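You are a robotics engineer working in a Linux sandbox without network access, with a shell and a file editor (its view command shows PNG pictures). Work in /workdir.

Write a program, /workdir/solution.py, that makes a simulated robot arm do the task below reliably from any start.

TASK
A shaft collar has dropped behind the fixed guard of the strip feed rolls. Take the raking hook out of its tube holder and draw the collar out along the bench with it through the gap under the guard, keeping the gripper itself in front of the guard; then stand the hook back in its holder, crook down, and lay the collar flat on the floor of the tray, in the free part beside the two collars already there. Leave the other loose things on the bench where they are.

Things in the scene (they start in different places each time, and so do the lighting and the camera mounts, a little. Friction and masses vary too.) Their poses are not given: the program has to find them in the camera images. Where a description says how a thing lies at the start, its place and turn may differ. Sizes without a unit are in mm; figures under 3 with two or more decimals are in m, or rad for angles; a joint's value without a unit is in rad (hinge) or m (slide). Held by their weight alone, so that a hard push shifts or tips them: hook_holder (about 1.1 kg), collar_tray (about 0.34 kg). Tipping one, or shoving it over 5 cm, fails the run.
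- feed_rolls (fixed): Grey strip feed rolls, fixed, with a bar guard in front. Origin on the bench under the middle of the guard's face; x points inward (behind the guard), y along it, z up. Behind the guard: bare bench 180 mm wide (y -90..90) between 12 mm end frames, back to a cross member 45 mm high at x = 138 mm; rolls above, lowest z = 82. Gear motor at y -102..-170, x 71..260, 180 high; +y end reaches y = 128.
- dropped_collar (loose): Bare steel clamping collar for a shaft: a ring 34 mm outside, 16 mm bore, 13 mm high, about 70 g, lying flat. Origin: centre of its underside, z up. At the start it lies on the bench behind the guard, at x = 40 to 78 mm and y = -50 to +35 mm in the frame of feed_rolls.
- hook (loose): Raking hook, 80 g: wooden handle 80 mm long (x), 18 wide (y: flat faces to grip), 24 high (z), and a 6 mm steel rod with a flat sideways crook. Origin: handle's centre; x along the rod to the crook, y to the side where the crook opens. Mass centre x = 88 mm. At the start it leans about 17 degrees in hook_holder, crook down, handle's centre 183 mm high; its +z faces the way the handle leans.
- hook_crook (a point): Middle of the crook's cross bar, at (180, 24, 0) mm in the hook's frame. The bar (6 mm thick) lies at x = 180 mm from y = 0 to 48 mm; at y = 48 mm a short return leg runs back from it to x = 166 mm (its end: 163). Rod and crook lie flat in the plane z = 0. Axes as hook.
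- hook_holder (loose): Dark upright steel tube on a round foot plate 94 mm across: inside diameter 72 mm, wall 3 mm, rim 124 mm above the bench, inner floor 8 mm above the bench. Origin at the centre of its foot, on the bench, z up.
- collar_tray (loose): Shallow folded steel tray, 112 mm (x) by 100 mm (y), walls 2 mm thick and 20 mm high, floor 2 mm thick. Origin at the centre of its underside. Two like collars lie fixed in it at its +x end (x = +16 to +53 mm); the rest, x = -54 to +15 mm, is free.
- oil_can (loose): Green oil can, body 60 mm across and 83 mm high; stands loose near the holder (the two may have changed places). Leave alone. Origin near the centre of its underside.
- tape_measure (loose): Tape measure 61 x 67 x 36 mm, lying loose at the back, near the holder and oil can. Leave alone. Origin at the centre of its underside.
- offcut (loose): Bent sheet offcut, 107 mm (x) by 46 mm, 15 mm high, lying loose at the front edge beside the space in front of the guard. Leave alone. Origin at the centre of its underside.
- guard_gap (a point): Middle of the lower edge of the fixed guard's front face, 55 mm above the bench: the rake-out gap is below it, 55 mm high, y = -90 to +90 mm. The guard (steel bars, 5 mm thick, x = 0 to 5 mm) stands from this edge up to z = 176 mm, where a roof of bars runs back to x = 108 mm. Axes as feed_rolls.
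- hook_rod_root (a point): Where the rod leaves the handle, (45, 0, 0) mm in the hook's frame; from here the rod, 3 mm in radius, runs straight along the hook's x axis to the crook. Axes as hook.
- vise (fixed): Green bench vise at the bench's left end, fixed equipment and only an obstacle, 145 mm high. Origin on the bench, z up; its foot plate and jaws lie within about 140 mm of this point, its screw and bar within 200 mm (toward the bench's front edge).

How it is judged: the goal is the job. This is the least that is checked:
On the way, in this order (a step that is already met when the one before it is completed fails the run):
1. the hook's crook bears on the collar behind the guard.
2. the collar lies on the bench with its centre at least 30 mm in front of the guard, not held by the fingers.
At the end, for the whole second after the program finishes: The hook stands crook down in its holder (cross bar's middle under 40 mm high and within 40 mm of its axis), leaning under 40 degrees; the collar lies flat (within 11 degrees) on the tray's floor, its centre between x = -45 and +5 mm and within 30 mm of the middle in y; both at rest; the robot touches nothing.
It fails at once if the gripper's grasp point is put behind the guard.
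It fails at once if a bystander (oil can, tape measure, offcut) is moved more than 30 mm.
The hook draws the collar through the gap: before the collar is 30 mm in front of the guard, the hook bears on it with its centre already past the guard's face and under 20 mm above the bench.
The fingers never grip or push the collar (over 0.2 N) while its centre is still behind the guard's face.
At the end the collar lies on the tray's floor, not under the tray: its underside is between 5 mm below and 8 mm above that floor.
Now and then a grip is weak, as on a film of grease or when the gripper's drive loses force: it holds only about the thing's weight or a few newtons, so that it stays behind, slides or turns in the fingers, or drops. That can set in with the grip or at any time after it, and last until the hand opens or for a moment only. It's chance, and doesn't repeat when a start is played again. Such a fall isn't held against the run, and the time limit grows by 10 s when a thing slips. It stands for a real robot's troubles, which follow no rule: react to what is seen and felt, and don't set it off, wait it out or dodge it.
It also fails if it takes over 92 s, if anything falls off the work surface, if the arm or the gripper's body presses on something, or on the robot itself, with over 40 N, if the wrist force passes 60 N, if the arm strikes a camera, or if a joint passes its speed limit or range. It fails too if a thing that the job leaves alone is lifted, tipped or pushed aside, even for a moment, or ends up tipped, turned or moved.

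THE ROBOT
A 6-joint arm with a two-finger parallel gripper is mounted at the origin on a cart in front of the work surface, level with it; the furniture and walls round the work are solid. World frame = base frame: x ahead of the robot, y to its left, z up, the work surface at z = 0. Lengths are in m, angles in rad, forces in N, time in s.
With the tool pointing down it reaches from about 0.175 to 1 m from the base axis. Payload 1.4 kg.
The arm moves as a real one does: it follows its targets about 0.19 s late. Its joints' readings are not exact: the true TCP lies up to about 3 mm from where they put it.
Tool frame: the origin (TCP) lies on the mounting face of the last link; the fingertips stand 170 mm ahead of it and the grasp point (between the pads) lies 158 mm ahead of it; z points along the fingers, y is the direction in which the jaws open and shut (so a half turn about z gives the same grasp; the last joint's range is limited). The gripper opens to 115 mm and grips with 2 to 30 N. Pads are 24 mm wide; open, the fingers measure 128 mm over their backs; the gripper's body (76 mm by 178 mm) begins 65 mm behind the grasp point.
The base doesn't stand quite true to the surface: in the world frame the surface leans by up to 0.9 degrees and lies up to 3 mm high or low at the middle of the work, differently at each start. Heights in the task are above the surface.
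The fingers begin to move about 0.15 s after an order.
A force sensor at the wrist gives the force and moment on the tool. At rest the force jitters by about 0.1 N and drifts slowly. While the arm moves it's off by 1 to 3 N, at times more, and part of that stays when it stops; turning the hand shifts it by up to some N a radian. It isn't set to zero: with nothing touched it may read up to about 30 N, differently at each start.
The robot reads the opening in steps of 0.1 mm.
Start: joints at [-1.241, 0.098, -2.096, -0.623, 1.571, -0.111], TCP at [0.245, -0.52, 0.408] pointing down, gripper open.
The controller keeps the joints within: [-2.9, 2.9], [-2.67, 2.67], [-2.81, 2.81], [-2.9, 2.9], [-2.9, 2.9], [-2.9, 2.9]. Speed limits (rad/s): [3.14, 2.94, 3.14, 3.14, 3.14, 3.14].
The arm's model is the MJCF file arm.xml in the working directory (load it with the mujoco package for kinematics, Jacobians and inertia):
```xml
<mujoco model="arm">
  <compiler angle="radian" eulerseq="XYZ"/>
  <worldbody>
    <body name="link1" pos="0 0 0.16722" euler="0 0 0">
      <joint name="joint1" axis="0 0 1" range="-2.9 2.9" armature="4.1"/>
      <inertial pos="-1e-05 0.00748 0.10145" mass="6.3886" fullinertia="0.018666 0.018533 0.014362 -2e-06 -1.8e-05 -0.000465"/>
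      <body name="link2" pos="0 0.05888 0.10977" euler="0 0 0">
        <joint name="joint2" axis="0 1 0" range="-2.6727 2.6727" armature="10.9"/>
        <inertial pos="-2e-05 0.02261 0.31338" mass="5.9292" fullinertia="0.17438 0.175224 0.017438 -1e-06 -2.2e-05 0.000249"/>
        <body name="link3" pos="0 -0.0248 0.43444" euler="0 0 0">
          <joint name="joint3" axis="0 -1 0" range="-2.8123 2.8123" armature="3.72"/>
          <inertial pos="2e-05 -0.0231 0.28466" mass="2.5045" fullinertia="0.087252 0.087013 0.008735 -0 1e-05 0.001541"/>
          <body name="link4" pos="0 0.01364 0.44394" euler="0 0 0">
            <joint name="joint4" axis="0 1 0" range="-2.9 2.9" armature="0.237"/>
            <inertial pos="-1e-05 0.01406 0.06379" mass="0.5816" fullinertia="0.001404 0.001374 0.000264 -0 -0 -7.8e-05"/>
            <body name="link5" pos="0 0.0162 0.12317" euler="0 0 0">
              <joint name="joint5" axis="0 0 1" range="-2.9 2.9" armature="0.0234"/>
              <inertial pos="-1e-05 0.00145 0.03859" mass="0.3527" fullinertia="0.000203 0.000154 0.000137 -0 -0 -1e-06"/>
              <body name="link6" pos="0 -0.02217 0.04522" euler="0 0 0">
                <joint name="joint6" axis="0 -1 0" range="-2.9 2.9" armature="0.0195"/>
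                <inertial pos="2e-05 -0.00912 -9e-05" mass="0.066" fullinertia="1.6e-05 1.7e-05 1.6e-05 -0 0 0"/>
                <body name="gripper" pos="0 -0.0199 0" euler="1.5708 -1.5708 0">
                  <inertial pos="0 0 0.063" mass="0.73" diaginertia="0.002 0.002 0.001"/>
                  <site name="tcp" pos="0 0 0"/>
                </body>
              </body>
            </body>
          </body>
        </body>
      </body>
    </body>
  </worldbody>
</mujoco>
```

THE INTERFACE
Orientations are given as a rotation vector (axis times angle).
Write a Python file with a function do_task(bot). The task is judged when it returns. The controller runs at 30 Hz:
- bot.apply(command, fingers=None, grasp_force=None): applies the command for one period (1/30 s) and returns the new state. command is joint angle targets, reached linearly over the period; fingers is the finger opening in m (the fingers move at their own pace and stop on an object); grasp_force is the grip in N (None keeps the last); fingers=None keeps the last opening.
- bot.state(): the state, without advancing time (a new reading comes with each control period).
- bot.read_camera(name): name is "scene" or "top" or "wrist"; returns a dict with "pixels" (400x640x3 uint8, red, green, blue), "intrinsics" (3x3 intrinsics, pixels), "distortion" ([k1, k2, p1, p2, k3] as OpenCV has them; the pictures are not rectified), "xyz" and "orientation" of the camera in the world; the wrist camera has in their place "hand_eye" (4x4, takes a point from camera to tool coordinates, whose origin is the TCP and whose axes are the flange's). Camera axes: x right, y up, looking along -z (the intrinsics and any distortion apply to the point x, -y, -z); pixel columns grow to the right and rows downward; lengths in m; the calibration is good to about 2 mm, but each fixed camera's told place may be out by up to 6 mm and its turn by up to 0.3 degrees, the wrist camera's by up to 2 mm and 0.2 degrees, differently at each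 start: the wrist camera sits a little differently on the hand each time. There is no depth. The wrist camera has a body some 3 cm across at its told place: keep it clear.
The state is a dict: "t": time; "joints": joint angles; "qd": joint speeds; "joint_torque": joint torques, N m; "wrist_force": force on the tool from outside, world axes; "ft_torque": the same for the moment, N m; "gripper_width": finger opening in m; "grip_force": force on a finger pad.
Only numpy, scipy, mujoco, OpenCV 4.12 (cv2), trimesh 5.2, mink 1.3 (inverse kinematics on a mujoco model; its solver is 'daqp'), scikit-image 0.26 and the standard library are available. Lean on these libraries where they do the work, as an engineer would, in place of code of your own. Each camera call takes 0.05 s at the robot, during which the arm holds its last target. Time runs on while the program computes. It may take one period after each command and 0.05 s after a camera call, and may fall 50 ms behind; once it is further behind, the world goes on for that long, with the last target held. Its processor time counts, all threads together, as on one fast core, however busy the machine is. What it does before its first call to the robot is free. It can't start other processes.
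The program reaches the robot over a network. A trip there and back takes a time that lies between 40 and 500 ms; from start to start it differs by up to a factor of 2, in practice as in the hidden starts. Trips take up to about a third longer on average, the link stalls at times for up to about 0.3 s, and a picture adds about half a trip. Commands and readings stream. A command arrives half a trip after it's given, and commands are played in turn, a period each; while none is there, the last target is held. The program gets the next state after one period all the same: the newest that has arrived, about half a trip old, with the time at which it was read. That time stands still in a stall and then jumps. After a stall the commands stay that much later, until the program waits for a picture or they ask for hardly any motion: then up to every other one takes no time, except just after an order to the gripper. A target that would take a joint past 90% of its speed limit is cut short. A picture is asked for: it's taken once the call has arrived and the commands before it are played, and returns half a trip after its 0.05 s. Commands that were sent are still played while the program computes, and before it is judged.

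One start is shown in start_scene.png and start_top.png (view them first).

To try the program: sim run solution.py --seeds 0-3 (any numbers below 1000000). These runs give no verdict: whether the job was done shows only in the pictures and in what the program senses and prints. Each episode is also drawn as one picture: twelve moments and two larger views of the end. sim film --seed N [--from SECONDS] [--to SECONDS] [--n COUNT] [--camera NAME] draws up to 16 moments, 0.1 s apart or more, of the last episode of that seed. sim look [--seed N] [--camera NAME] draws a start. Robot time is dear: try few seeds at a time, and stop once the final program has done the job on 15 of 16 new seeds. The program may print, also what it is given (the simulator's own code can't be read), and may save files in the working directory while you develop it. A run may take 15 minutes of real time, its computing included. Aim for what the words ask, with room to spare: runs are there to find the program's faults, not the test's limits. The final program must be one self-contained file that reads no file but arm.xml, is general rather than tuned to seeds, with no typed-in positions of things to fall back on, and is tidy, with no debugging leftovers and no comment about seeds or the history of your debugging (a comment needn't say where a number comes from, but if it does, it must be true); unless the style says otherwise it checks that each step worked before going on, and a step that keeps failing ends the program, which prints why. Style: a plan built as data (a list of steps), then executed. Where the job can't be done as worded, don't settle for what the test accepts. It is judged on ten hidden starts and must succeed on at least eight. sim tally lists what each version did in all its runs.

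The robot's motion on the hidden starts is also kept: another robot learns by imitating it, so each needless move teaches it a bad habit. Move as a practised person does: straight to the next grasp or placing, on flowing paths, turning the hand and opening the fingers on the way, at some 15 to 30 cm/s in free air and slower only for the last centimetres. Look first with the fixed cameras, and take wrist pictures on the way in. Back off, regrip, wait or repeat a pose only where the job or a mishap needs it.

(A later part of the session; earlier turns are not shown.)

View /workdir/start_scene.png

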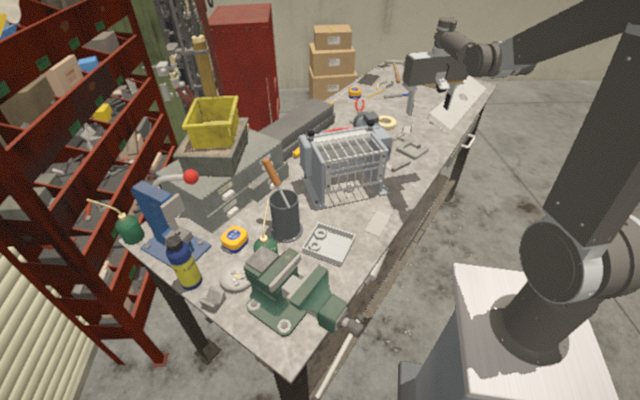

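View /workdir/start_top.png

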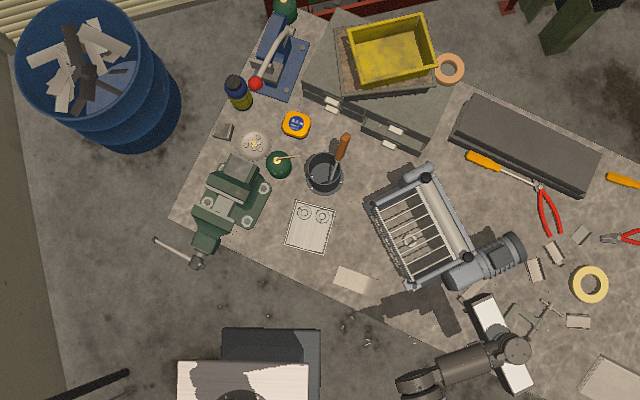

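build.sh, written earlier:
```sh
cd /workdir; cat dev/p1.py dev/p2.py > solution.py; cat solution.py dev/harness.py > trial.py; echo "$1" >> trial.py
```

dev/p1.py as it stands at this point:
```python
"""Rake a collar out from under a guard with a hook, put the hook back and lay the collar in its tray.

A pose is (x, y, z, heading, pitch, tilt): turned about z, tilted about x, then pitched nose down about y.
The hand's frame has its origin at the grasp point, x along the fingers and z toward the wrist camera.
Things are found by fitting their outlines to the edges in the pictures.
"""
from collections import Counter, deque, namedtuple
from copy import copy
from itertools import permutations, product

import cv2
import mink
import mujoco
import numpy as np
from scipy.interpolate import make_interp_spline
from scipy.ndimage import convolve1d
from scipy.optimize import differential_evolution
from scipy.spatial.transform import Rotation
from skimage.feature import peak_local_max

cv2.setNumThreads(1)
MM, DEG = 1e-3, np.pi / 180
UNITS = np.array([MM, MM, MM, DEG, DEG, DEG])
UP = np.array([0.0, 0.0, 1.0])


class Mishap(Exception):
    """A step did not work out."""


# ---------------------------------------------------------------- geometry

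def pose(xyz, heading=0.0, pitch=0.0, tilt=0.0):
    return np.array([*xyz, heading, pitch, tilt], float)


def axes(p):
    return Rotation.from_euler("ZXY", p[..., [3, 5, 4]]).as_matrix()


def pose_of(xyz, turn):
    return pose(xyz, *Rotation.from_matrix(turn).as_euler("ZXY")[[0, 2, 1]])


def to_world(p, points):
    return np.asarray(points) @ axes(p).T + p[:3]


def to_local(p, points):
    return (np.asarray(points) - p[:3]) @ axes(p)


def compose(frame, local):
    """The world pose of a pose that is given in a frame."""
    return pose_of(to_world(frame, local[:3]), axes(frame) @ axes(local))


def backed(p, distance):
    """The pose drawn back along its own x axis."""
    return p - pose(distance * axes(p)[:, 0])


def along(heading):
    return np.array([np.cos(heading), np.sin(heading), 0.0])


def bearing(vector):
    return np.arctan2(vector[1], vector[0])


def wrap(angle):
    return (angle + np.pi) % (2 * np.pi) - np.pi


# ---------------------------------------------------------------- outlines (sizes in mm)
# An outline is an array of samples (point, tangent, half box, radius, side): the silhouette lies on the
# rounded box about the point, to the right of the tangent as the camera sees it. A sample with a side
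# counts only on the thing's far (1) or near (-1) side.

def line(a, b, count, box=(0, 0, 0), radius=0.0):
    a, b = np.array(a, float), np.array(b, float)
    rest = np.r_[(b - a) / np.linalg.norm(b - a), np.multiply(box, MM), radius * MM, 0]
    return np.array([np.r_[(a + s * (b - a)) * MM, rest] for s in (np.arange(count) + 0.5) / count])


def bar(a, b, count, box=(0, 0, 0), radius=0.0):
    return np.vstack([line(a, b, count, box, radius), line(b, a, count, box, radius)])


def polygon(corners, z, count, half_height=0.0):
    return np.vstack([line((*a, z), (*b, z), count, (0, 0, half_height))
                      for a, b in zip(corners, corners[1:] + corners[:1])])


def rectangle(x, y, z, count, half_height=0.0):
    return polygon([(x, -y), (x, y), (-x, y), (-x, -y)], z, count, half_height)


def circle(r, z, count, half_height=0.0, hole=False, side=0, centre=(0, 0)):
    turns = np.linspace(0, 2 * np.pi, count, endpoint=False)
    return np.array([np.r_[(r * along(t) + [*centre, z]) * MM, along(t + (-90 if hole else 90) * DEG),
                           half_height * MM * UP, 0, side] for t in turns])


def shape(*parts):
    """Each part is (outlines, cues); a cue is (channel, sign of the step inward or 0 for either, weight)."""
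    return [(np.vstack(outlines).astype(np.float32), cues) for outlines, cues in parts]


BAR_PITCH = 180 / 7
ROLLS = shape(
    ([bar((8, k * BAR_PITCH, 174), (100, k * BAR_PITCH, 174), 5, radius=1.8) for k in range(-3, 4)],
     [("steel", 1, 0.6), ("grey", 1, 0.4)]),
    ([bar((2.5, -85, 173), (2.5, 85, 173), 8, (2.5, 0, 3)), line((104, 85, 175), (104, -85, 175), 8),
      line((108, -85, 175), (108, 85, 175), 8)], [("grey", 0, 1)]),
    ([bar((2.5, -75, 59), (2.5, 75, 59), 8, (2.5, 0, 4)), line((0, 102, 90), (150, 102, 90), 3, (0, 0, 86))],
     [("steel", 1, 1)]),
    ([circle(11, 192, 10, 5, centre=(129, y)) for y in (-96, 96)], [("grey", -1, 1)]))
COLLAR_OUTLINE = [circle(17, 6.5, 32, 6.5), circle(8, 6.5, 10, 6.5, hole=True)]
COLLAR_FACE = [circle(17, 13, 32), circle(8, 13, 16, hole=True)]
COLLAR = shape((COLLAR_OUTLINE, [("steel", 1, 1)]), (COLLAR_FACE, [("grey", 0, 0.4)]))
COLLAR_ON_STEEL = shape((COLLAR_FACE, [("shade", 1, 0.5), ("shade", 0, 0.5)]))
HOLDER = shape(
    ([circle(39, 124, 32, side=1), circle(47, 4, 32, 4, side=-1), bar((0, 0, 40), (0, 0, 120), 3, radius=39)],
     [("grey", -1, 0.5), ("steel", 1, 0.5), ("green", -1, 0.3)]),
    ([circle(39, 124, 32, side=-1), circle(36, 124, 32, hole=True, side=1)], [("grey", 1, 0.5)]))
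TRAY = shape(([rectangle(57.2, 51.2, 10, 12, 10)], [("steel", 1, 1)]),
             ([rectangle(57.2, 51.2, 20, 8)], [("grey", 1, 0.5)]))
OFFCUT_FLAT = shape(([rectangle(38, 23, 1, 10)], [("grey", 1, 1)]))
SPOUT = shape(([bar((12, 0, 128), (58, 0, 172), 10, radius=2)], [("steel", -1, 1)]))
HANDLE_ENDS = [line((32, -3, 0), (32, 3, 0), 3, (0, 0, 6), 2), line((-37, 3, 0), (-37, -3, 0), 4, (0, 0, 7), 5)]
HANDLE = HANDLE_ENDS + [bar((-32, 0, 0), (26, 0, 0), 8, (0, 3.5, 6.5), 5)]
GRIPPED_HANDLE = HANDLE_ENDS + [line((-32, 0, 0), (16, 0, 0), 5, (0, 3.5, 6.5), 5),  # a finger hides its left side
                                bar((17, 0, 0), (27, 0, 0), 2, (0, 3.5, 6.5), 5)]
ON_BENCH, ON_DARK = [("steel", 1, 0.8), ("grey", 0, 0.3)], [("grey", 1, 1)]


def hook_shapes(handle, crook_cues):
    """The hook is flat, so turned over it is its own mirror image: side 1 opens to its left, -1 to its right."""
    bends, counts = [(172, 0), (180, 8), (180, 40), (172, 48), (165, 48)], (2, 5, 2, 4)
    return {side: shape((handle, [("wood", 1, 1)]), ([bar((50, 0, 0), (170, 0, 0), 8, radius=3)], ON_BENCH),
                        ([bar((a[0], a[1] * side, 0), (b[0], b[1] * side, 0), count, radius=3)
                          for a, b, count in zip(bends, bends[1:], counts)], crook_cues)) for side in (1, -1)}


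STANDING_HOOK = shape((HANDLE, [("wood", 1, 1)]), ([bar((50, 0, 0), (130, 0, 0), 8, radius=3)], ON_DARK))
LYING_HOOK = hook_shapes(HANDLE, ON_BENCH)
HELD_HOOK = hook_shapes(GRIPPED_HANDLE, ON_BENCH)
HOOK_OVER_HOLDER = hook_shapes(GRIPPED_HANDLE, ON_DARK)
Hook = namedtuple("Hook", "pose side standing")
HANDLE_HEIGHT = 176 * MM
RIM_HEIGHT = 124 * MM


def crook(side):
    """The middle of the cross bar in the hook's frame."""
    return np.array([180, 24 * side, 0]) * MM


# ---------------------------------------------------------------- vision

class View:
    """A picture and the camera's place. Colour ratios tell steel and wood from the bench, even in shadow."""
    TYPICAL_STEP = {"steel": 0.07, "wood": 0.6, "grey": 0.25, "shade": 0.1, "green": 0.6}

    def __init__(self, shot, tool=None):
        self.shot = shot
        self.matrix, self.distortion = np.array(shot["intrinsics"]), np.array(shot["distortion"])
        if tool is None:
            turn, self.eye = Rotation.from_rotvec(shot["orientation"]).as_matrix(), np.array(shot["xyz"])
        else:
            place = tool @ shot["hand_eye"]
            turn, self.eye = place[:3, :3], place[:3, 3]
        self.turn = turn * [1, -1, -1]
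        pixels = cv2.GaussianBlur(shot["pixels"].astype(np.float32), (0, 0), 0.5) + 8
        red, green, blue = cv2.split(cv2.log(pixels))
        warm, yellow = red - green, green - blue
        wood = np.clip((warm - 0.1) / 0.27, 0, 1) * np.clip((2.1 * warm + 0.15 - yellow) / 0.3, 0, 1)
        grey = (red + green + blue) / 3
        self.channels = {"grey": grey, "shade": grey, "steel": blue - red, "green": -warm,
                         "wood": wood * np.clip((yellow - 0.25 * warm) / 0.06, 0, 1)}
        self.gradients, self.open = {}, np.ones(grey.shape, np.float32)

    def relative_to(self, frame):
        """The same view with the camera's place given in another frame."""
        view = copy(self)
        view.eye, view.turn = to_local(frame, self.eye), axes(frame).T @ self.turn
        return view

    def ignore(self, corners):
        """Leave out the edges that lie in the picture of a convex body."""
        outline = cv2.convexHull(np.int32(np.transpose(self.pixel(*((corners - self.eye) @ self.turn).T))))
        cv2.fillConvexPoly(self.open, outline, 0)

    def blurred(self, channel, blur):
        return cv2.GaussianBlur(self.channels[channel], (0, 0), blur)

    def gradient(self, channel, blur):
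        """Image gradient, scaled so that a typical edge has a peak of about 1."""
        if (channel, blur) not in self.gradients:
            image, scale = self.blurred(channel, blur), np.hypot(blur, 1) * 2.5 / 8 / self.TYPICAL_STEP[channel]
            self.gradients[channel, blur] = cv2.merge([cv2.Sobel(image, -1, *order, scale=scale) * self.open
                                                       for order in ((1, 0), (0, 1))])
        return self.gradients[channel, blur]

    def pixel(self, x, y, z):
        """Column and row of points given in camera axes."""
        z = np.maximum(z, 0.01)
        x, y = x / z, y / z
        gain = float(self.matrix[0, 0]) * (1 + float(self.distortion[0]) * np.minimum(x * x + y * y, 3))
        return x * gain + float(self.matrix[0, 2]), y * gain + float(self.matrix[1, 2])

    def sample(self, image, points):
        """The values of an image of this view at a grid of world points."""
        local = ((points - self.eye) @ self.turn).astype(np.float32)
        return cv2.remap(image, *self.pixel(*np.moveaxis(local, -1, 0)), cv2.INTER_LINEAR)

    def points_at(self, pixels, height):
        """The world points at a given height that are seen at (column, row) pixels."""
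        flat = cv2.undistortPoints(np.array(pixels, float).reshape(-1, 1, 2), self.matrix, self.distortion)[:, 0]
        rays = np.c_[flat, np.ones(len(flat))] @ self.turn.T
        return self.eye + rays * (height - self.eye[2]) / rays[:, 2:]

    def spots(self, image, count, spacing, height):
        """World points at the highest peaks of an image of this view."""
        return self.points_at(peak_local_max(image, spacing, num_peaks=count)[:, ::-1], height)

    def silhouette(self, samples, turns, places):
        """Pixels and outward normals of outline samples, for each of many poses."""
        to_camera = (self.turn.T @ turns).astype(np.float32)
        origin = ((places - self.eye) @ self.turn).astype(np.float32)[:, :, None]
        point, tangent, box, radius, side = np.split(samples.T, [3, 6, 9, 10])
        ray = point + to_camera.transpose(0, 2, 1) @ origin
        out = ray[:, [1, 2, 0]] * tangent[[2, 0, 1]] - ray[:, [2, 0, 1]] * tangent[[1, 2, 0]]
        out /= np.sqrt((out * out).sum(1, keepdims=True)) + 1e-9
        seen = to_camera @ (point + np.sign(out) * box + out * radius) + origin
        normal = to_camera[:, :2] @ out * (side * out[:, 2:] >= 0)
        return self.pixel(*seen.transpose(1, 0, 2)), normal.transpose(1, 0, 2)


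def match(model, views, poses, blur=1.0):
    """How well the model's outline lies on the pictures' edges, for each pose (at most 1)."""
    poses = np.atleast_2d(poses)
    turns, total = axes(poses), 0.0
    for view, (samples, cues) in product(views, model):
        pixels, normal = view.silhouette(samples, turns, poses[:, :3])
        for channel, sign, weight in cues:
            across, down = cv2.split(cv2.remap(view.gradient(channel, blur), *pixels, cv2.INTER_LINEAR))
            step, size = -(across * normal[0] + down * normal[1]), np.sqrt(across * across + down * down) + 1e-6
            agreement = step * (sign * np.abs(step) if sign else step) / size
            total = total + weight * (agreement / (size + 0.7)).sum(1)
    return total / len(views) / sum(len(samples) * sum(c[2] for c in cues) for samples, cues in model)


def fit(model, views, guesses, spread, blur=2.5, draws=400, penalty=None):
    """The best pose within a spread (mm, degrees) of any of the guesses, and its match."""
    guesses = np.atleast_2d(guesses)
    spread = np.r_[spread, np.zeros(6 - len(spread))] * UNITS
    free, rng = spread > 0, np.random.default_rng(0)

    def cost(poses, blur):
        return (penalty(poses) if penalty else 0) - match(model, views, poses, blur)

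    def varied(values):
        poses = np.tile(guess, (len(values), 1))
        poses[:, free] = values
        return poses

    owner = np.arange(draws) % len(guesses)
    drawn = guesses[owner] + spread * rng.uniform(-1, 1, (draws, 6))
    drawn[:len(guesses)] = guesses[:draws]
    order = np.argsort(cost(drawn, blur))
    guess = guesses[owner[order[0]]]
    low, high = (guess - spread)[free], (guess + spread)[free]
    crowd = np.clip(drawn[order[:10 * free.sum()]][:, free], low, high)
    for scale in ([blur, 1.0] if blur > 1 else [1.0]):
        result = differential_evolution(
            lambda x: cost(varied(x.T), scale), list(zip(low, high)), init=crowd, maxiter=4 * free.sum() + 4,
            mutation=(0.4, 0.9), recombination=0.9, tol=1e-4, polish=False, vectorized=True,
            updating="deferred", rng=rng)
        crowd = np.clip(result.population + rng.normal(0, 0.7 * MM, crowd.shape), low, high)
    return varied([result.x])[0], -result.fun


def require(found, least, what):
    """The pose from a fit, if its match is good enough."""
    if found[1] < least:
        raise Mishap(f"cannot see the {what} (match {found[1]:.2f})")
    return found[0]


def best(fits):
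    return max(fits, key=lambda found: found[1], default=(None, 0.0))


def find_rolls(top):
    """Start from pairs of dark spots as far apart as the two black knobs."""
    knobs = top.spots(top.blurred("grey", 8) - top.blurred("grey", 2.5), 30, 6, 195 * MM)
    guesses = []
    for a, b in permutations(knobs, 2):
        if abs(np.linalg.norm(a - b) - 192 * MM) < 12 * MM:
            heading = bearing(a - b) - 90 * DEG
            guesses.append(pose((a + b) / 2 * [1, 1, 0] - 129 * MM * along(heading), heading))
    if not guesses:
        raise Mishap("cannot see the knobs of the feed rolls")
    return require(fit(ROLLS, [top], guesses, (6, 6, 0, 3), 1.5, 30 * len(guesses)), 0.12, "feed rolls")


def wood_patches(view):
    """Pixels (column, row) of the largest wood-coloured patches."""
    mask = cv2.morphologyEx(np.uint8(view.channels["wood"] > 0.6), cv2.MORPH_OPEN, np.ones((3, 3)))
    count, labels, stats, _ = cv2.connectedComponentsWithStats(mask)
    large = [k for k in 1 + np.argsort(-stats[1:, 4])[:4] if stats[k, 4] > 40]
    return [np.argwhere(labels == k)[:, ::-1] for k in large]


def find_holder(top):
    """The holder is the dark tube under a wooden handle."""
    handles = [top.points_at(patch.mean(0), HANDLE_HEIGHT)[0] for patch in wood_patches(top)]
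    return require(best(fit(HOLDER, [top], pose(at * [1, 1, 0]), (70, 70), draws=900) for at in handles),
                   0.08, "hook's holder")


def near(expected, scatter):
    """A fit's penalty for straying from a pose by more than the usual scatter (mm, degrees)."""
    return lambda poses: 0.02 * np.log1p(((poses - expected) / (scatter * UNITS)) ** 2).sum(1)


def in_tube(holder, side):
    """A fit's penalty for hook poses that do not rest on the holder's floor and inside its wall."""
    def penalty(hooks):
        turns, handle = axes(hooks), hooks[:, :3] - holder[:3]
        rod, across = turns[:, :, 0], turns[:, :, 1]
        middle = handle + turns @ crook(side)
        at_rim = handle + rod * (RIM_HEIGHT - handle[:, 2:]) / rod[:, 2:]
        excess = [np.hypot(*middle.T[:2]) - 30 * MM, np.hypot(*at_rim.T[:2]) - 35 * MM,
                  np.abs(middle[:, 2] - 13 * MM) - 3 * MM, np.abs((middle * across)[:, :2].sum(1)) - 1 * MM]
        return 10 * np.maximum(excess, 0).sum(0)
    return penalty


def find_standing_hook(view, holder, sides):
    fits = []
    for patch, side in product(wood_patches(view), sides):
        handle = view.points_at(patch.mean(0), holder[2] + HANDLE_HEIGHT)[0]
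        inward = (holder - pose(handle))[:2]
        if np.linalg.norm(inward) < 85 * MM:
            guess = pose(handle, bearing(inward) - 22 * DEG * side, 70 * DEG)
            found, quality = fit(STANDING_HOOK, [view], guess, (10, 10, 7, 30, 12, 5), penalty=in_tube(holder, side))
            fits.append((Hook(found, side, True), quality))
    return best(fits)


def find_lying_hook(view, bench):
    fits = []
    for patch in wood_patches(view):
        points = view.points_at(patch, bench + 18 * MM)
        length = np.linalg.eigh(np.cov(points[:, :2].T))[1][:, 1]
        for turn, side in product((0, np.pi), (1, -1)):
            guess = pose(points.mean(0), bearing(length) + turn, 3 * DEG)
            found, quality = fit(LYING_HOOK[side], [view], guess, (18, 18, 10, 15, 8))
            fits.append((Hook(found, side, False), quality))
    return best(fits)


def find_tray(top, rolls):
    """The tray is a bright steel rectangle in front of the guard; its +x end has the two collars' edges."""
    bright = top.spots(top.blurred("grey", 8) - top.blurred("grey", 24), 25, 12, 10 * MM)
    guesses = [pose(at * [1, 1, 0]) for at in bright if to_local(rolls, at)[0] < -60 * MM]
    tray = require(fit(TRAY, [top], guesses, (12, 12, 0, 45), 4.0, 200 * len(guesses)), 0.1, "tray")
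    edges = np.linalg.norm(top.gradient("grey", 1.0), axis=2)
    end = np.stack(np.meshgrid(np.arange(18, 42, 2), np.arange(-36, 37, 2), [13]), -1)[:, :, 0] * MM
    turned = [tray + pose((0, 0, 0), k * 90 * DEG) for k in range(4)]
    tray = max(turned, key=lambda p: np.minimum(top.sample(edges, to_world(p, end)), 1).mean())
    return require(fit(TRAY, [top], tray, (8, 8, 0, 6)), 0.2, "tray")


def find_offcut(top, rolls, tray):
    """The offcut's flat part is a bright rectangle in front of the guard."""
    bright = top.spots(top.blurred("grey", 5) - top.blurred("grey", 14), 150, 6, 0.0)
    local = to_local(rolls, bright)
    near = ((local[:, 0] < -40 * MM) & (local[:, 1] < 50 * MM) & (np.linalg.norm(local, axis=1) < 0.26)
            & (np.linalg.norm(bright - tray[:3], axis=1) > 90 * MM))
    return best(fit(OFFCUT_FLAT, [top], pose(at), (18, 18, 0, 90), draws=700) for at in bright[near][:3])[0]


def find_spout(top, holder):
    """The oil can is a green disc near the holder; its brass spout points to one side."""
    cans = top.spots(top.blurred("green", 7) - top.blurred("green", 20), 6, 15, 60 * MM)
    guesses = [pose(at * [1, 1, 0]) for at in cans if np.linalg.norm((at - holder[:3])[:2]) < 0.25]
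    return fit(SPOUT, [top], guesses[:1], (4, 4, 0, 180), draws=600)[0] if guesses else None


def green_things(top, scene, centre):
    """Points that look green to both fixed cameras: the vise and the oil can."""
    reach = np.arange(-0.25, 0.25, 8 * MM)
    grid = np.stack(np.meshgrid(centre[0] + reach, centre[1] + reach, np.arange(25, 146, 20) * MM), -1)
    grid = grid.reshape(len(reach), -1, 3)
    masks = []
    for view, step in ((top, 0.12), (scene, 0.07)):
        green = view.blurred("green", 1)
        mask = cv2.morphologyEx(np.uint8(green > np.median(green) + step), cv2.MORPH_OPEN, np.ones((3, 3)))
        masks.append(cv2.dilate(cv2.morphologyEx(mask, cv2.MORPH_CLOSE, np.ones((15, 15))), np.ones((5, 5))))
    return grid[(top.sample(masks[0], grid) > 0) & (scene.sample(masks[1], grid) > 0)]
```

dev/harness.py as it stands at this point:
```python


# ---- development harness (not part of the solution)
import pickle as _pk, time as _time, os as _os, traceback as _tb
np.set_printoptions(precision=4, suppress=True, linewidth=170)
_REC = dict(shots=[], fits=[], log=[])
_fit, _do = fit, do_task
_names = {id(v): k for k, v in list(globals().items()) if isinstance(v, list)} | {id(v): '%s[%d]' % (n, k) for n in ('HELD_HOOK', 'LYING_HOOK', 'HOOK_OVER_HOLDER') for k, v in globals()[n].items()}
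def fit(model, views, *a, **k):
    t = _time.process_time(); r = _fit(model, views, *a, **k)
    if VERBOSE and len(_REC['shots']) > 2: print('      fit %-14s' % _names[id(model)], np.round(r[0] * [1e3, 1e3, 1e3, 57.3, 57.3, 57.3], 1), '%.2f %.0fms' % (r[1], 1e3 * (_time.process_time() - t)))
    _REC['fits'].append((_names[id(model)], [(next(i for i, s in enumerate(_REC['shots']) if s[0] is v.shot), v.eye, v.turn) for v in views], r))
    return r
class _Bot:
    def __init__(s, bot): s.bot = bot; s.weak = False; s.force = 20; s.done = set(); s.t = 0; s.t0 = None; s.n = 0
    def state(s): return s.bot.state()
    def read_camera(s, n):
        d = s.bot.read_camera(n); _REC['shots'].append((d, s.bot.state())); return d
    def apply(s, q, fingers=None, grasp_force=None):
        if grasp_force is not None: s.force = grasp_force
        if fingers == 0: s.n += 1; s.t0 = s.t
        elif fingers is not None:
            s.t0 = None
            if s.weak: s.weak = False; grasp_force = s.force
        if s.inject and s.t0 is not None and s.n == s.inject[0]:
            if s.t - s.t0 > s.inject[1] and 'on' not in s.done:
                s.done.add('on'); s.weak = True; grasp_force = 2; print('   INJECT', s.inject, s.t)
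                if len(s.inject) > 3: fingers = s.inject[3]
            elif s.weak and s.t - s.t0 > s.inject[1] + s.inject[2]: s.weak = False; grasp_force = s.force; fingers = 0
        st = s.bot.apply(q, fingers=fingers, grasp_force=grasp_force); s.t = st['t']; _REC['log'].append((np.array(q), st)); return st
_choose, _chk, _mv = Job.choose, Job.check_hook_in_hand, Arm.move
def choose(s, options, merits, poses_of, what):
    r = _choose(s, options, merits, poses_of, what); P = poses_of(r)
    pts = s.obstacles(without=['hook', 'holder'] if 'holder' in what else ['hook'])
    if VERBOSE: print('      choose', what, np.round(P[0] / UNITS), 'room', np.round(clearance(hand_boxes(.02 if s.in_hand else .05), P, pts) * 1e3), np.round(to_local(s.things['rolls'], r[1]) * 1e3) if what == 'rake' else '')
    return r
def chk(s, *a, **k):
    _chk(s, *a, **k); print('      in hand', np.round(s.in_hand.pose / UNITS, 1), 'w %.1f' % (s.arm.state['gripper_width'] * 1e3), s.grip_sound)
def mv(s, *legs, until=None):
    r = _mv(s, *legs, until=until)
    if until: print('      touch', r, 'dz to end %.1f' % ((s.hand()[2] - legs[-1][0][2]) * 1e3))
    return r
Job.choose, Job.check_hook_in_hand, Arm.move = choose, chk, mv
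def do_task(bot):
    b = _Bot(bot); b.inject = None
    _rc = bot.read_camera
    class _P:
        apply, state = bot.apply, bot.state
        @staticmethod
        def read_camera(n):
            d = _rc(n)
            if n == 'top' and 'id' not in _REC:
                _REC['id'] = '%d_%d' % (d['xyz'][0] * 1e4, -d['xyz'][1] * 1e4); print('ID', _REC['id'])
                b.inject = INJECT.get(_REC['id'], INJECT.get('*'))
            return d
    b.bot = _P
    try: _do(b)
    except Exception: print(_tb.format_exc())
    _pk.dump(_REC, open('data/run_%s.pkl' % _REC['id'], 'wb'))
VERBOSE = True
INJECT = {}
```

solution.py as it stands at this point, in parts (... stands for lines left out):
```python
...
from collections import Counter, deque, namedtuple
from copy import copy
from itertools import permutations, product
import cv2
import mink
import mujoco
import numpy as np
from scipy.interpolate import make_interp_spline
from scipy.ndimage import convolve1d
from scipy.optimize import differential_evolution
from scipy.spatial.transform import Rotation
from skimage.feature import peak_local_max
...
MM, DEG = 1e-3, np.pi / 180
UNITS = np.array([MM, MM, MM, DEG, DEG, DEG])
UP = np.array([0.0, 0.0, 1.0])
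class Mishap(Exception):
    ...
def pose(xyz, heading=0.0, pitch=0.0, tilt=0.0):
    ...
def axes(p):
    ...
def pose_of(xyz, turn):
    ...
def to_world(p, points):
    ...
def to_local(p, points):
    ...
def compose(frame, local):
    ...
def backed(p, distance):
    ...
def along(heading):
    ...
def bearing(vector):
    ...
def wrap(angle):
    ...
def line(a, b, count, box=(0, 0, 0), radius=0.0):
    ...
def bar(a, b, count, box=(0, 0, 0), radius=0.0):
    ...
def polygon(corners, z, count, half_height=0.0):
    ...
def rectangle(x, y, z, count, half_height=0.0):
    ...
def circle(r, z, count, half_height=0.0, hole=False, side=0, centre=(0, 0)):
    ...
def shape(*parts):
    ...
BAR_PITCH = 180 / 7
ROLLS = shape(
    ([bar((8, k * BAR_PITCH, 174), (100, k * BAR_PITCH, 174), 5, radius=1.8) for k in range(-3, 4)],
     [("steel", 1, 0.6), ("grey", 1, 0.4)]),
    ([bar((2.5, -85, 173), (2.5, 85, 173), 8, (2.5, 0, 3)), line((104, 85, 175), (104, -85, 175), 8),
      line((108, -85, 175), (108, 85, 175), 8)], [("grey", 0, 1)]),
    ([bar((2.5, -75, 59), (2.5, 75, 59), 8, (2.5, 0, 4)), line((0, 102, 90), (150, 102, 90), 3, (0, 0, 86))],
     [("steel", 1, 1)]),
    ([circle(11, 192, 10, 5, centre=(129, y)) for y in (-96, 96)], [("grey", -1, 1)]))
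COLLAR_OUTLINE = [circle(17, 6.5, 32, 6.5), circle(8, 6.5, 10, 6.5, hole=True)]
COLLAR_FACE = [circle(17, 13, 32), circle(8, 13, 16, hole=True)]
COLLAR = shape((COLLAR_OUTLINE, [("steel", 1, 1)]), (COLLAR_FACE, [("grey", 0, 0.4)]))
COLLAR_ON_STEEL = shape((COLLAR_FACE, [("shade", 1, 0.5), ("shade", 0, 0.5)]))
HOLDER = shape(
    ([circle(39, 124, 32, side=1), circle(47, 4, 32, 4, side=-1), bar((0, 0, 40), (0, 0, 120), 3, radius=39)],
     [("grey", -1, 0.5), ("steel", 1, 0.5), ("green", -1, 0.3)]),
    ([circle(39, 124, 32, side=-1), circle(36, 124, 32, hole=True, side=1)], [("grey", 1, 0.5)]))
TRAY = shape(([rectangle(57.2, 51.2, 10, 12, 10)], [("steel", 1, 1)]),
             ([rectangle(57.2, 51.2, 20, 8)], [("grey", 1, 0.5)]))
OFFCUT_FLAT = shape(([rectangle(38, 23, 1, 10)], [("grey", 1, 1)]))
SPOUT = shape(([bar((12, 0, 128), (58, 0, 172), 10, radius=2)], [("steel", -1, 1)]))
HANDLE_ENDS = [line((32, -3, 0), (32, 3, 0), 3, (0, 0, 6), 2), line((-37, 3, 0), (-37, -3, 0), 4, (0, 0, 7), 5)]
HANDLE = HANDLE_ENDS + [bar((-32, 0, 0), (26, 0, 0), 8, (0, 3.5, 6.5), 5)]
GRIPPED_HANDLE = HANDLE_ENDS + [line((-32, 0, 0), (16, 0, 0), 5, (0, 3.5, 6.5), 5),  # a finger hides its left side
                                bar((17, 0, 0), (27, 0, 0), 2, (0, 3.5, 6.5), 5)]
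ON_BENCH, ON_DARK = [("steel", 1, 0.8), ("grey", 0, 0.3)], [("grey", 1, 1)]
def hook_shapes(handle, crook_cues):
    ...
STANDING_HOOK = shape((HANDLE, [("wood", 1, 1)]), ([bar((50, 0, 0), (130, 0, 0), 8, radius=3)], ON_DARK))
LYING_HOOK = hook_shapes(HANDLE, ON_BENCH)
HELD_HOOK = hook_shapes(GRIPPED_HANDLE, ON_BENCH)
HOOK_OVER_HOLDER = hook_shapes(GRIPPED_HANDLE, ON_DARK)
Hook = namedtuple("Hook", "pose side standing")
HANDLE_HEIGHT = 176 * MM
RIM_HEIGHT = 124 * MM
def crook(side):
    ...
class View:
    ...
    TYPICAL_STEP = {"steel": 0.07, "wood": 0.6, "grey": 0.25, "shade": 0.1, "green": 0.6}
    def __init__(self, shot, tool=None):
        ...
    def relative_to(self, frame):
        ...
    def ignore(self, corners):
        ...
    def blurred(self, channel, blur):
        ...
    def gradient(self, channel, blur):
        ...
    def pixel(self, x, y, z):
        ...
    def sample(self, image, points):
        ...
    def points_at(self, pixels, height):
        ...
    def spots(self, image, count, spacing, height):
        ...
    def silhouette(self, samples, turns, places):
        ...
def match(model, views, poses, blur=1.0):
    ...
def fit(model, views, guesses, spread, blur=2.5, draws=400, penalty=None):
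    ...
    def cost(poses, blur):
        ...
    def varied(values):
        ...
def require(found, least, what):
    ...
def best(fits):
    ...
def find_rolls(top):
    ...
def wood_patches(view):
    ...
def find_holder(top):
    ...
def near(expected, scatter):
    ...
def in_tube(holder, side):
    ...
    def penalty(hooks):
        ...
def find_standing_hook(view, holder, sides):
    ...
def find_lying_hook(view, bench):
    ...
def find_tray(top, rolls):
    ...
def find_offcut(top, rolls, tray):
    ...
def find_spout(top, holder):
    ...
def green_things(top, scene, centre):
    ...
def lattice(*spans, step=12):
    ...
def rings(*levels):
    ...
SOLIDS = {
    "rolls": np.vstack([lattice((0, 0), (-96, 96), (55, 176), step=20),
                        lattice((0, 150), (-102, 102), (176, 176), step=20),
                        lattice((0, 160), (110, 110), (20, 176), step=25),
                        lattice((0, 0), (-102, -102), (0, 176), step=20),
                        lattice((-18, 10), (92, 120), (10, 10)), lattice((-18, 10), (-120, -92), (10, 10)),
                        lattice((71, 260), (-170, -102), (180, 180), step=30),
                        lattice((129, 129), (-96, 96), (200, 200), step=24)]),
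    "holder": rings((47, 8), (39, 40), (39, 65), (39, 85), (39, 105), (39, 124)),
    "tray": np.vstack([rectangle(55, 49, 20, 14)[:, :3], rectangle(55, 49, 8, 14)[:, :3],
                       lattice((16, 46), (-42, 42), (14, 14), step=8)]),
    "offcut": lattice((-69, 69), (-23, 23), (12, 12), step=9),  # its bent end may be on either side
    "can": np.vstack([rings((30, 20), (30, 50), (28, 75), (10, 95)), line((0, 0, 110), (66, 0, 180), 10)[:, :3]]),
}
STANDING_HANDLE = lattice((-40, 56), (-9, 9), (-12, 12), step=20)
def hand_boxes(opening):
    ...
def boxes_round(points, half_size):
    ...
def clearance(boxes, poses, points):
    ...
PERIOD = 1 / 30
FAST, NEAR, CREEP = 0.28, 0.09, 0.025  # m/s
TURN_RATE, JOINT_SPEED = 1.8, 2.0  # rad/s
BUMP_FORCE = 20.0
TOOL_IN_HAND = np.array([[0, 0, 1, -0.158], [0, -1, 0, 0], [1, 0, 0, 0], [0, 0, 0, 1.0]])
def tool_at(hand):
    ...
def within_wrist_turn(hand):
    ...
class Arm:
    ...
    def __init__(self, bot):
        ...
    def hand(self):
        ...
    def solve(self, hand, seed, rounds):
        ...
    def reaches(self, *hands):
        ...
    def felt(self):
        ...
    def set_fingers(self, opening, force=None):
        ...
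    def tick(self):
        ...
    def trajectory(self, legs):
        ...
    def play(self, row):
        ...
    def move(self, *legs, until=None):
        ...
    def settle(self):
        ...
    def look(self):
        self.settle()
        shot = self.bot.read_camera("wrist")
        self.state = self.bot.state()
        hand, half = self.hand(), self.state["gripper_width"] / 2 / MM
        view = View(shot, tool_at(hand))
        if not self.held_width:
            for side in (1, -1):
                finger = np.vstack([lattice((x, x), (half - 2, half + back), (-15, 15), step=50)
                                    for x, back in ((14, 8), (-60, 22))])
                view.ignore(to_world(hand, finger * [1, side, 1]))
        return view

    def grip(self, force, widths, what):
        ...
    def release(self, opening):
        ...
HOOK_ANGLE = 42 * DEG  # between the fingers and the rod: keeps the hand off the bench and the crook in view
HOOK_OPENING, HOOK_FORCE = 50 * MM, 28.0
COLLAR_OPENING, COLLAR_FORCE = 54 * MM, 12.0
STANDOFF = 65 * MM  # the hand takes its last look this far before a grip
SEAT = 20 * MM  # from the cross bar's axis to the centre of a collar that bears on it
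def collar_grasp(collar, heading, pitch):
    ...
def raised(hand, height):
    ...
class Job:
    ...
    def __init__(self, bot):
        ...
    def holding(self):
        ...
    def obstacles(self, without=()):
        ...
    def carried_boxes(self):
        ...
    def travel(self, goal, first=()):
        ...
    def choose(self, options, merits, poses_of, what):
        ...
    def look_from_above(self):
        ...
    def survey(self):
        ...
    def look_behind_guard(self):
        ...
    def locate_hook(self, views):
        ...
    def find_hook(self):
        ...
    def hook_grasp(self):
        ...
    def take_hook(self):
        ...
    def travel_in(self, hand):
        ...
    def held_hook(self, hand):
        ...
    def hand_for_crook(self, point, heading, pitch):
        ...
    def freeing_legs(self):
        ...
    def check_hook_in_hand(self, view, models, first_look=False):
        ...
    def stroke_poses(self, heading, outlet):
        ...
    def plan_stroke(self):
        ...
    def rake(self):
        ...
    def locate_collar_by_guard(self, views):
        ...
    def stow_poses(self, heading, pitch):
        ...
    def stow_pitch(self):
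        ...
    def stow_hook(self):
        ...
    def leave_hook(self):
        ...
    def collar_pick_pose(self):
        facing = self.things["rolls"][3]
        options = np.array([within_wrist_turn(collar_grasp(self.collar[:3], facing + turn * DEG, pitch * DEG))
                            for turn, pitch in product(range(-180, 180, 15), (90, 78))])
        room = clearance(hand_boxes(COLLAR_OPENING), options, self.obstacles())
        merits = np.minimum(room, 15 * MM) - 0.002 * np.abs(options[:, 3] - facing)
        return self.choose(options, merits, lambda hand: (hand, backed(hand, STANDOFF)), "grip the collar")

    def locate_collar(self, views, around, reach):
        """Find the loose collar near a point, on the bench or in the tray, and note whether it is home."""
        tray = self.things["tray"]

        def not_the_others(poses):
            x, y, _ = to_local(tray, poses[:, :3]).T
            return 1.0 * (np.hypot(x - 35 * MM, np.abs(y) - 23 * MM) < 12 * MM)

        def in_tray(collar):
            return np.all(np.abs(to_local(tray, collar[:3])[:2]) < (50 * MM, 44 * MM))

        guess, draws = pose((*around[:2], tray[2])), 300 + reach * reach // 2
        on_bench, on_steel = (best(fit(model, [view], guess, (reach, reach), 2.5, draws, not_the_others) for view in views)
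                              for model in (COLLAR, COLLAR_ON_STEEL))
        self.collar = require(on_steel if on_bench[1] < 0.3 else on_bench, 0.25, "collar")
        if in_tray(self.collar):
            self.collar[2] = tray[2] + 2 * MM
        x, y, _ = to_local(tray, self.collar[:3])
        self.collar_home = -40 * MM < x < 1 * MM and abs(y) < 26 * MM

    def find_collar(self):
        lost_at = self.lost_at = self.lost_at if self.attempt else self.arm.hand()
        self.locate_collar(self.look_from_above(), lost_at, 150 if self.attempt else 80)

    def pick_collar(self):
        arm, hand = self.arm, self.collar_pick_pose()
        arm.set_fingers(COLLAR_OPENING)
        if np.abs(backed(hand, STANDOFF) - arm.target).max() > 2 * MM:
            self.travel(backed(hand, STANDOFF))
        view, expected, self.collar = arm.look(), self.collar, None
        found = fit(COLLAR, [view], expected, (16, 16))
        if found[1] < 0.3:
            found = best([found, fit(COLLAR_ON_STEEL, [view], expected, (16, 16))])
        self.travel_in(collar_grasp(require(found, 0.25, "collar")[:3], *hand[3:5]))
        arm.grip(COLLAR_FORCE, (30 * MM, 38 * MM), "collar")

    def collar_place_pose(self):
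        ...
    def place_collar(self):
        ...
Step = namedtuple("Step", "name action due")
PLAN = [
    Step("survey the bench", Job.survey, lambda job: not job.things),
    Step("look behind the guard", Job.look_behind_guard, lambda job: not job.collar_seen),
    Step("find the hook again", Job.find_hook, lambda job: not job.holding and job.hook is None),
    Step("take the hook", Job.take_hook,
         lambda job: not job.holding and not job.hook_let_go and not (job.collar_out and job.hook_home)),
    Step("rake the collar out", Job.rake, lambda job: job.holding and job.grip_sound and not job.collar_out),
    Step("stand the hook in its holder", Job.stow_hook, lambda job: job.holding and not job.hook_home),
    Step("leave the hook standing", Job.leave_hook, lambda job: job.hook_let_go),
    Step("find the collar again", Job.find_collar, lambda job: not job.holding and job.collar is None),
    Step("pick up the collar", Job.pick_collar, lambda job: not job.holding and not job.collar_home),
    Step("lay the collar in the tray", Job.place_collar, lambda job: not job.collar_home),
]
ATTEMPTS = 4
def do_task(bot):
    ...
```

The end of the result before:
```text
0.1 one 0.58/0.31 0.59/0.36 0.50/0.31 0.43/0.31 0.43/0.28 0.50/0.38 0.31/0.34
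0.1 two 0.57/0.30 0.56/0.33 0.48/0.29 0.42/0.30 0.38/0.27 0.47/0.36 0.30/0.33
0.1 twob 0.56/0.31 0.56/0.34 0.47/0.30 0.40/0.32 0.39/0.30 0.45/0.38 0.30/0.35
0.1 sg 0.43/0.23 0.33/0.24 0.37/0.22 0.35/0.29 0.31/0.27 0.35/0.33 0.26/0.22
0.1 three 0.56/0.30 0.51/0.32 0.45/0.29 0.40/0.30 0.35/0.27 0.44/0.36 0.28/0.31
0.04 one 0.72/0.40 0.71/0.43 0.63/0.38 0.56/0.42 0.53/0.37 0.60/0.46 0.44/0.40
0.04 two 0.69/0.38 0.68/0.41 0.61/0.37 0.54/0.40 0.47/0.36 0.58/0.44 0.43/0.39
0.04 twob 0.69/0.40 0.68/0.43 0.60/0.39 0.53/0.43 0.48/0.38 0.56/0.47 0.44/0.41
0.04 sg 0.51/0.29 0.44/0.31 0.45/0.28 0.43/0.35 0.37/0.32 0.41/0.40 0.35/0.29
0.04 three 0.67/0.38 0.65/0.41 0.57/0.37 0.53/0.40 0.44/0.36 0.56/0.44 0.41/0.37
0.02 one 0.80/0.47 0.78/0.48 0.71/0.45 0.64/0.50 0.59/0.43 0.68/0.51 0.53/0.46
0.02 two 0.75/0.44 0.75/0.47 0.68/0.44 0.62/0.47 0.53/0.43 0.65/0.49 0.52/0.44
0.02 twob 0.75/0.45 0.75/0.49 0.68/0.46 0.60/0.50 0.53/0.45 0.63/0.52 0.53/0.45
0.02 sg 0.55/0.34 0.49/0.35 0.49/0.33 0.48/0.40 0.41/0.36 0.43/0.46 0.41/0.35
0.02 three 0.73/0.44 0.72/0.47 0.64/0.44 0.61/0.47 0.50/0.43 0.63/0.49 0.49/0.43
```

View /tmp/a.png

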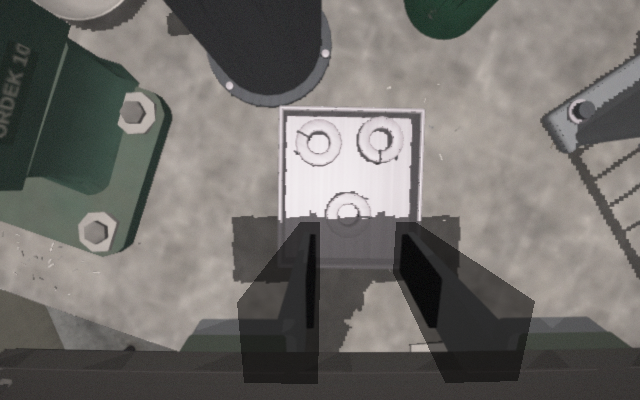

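```bash
cd /workdir; python - <<'E'
s=open('dev/p1.py').read()
def rep(a,b):
    global s
    assert a in s,a
    s=s.replace(a,b)
def between(a,b,new):
    global s
    i=s.index(a);j=s.index(b,i) if b else len(s);s=s[:i]+new+s[j:]
rep('COLLAR_ON_STEEL = shape((COLLAR_FACE, [("shade", 1, 0.5), ("shade", 0, 0.5)]))','COLLAR_ON_STEEL = shape(([circle(16.5, 13, 32), circle(8.5, 13, 16, hole=True)], [("faint", 0, 1)]))')
rep('"shade": 0.1','"faint": 0.04');rep('"shade": grey','"faint": grey')
rep('''def find_offcut''','''def off_the_others(tray):
    """A fit's penalty for collars in the places of the two that are fixed in the tray."""
    def penalty(collars):
        x, y, _ = to_local(tray, collars[:, :3]).T
        return 1.0 * (np.hypot(x - 35 * MM, np.abs(y) - 23 * MM) < 14 * MM)
    return penalty


def find_collar_near(views, tray, around, reach):
    """The loose collar within a reach (mm) of a pose. On the tray it shows only by faint, thin edges."""
    found = best(fit(COLLAR, [view], around, (reach, reach), 2.5, 300 + reach * reach // 2, off_the_others(tray))
                 for view in views)
    if found[1] > 0.32:
        return found[0]
    spots = to_world(tray, lattice((-56, 40), (-50, 50), (2, 2), step=1.5))
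    spots = np.pad(spots[np.abs(spots - around[:3])[:, :2].max(1) < reach * MM], ((0, 0), (0, 3)))
    if len(spots):
        quality = match(COLLAR_ON_STEEL, views[:1], spots, 0.6) - off_the_others(tray)(spots)
        if quality.max() > 0.47:
            return spots[quality.argmax()]
    raise Mishap("cannot see the collar")


def find_offcut''')
# lattice is used by the vision code as well
open('dev/p1.py','w').write(s)
s=open('dev/p2.py').read()
rep("(half - 2, half + back), (-15, 15)","(half - 1, half + back), (-13, 13)")
between("    def locate_collar(self","    def find_collar(",'''    def locate_collar(self, views, around, reach):
        """Find the loose collar near a point, and note whether it is home."""
        tray, self.collar = self.things["tray"], None
        near_tray = np.linalg.norm((around - tray)[:2]) < 90 * MM
        level = (tray if near_tray else self.things["rolls"])[2]
        self.collar = find_collar_near(views, tray, pose((*around[:2], level)), reach)
        x, y, _ = to_local(tray, self.collar[:3])
        self.collar_home = -41 * MM < x < 2 * MM and abs(y) < 27 * MM

''')
between("        view, expected, self.collar","        arm.grip(COLLAR_FORCE",'''        self.locate_collar([arm.look()], self.collar, 16)
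        collar, self.collar = self.collar, None
        self.travel_in(collar_grasp(collar[:3], *hand[3:5]))
''')
open('dev/p2.py','w').write(s)
s=open('dev/harness.py').read()
rep("Job.choose, Job.check","_lc = Job.locate_collar\ndef lc(s, *a):\n    _lc(s, *a); print('      collar in tray frame', np.round(to_local(s.things['tray'], s.collar[:3]) * 1e3, 1))\nJob.locate_collar = lc\nJob.choose, Job.check")
open('dev/harness.py','w').write(s)
E
sh dev/build.sh; sim run trial.py --seeds 1,4,5,6,7 | grep -v 'fit \(COLLAR\|HOLDER\|HELD\|HOOK_O\)'
```

```text
seed 1: stopped at 0.00 s: the program stopped with an error, or used up its computing time (0.0 s)
  peaks (forces smoothed over 0.04 s; joint_speed as a share of its limit): {'wrist_N': 0.0, 'joint_speed': 0.0}
  printed:
    Traceback (most recent call last):
      File "/workdir/trial.py", line 1085, in <module>
        _choose, _chk, _mv = _lc = Job.locate_collar
        ^^^^^^^^^^^^^^^^^^
    TypeError: cannot unpack non-iterable function object
seed 4: stopped at 0.00 s: the program stopped with an error, or used up its computing time (0.0 s)
  peaks (forces smoothed over 0.04 s; joint_speed as a share of its limit): {'wrist_N': 0.0, 'joint_speed': 0.0}
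  printed:
    Traceback (most recent call last):
      File "/workdir/trial.py", line 1085, in <module>
        _choose, _chk, _mv = _lc = Job.locate_collar
        ^^^^^^^^^^^^^^^^^^
    TypeError: cannot unpack non-iterable function object
seed 5: stopped at 0.00 s: the program stopped with an error, or used up its computing time (0.0 s)
  peaks (forces smoothed over 0.04 s; joint_speed as a share of its limit): {'wrist_N': 0.0, 'joint_speed': 0.0}
  printed:
    Traceback (most recent call last):
      File "/workdir/trial.py", line 1085, in <module>
        _choose, _chk, _mv = _lc = Job.locate_collar
        ^^^^^^^^^^^^^^^^^^
    TypeError: cannot unpack non-iterable function object
seed 6: stopped at 0.00 s: the program stopped with an error, or used up its computing time (0.0 s)
  peaks (forces smoothed over 0.04 s; joint_speed as a share of its limit): {'wrist_N': 0.0, 'joint_speed': 0.0}
  printed:
    Traceback (most recent call last):
      File "/workdir/trial.py", line 1085, in <module>
        _choose, _chk, _mv = _lc = Job.locate_collar
        ^^^^^^^^^^^^^^^^^^
    TypeError: cannot unpack non-iterable function object
seed 7: stopped at 0.00 s: the program stopped with an error, or used up its computing time (0.0 s)
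  peaks (forces smoothed over 0.04 s; joint_speed as a share of its limit): {'wrist_N': 0.0, 'joint_speed': 0.0}
  printed:
    Traceback (most recent call last):
      File "/workdir/trial.py", line 1085, in <module>
        _choose, _chk, _mv = _lc = Job.locate_collar
        ^^^^^^^^^^^^^^^^^^
    TypeError: cannot unpack non-iterable function object
5 run
```

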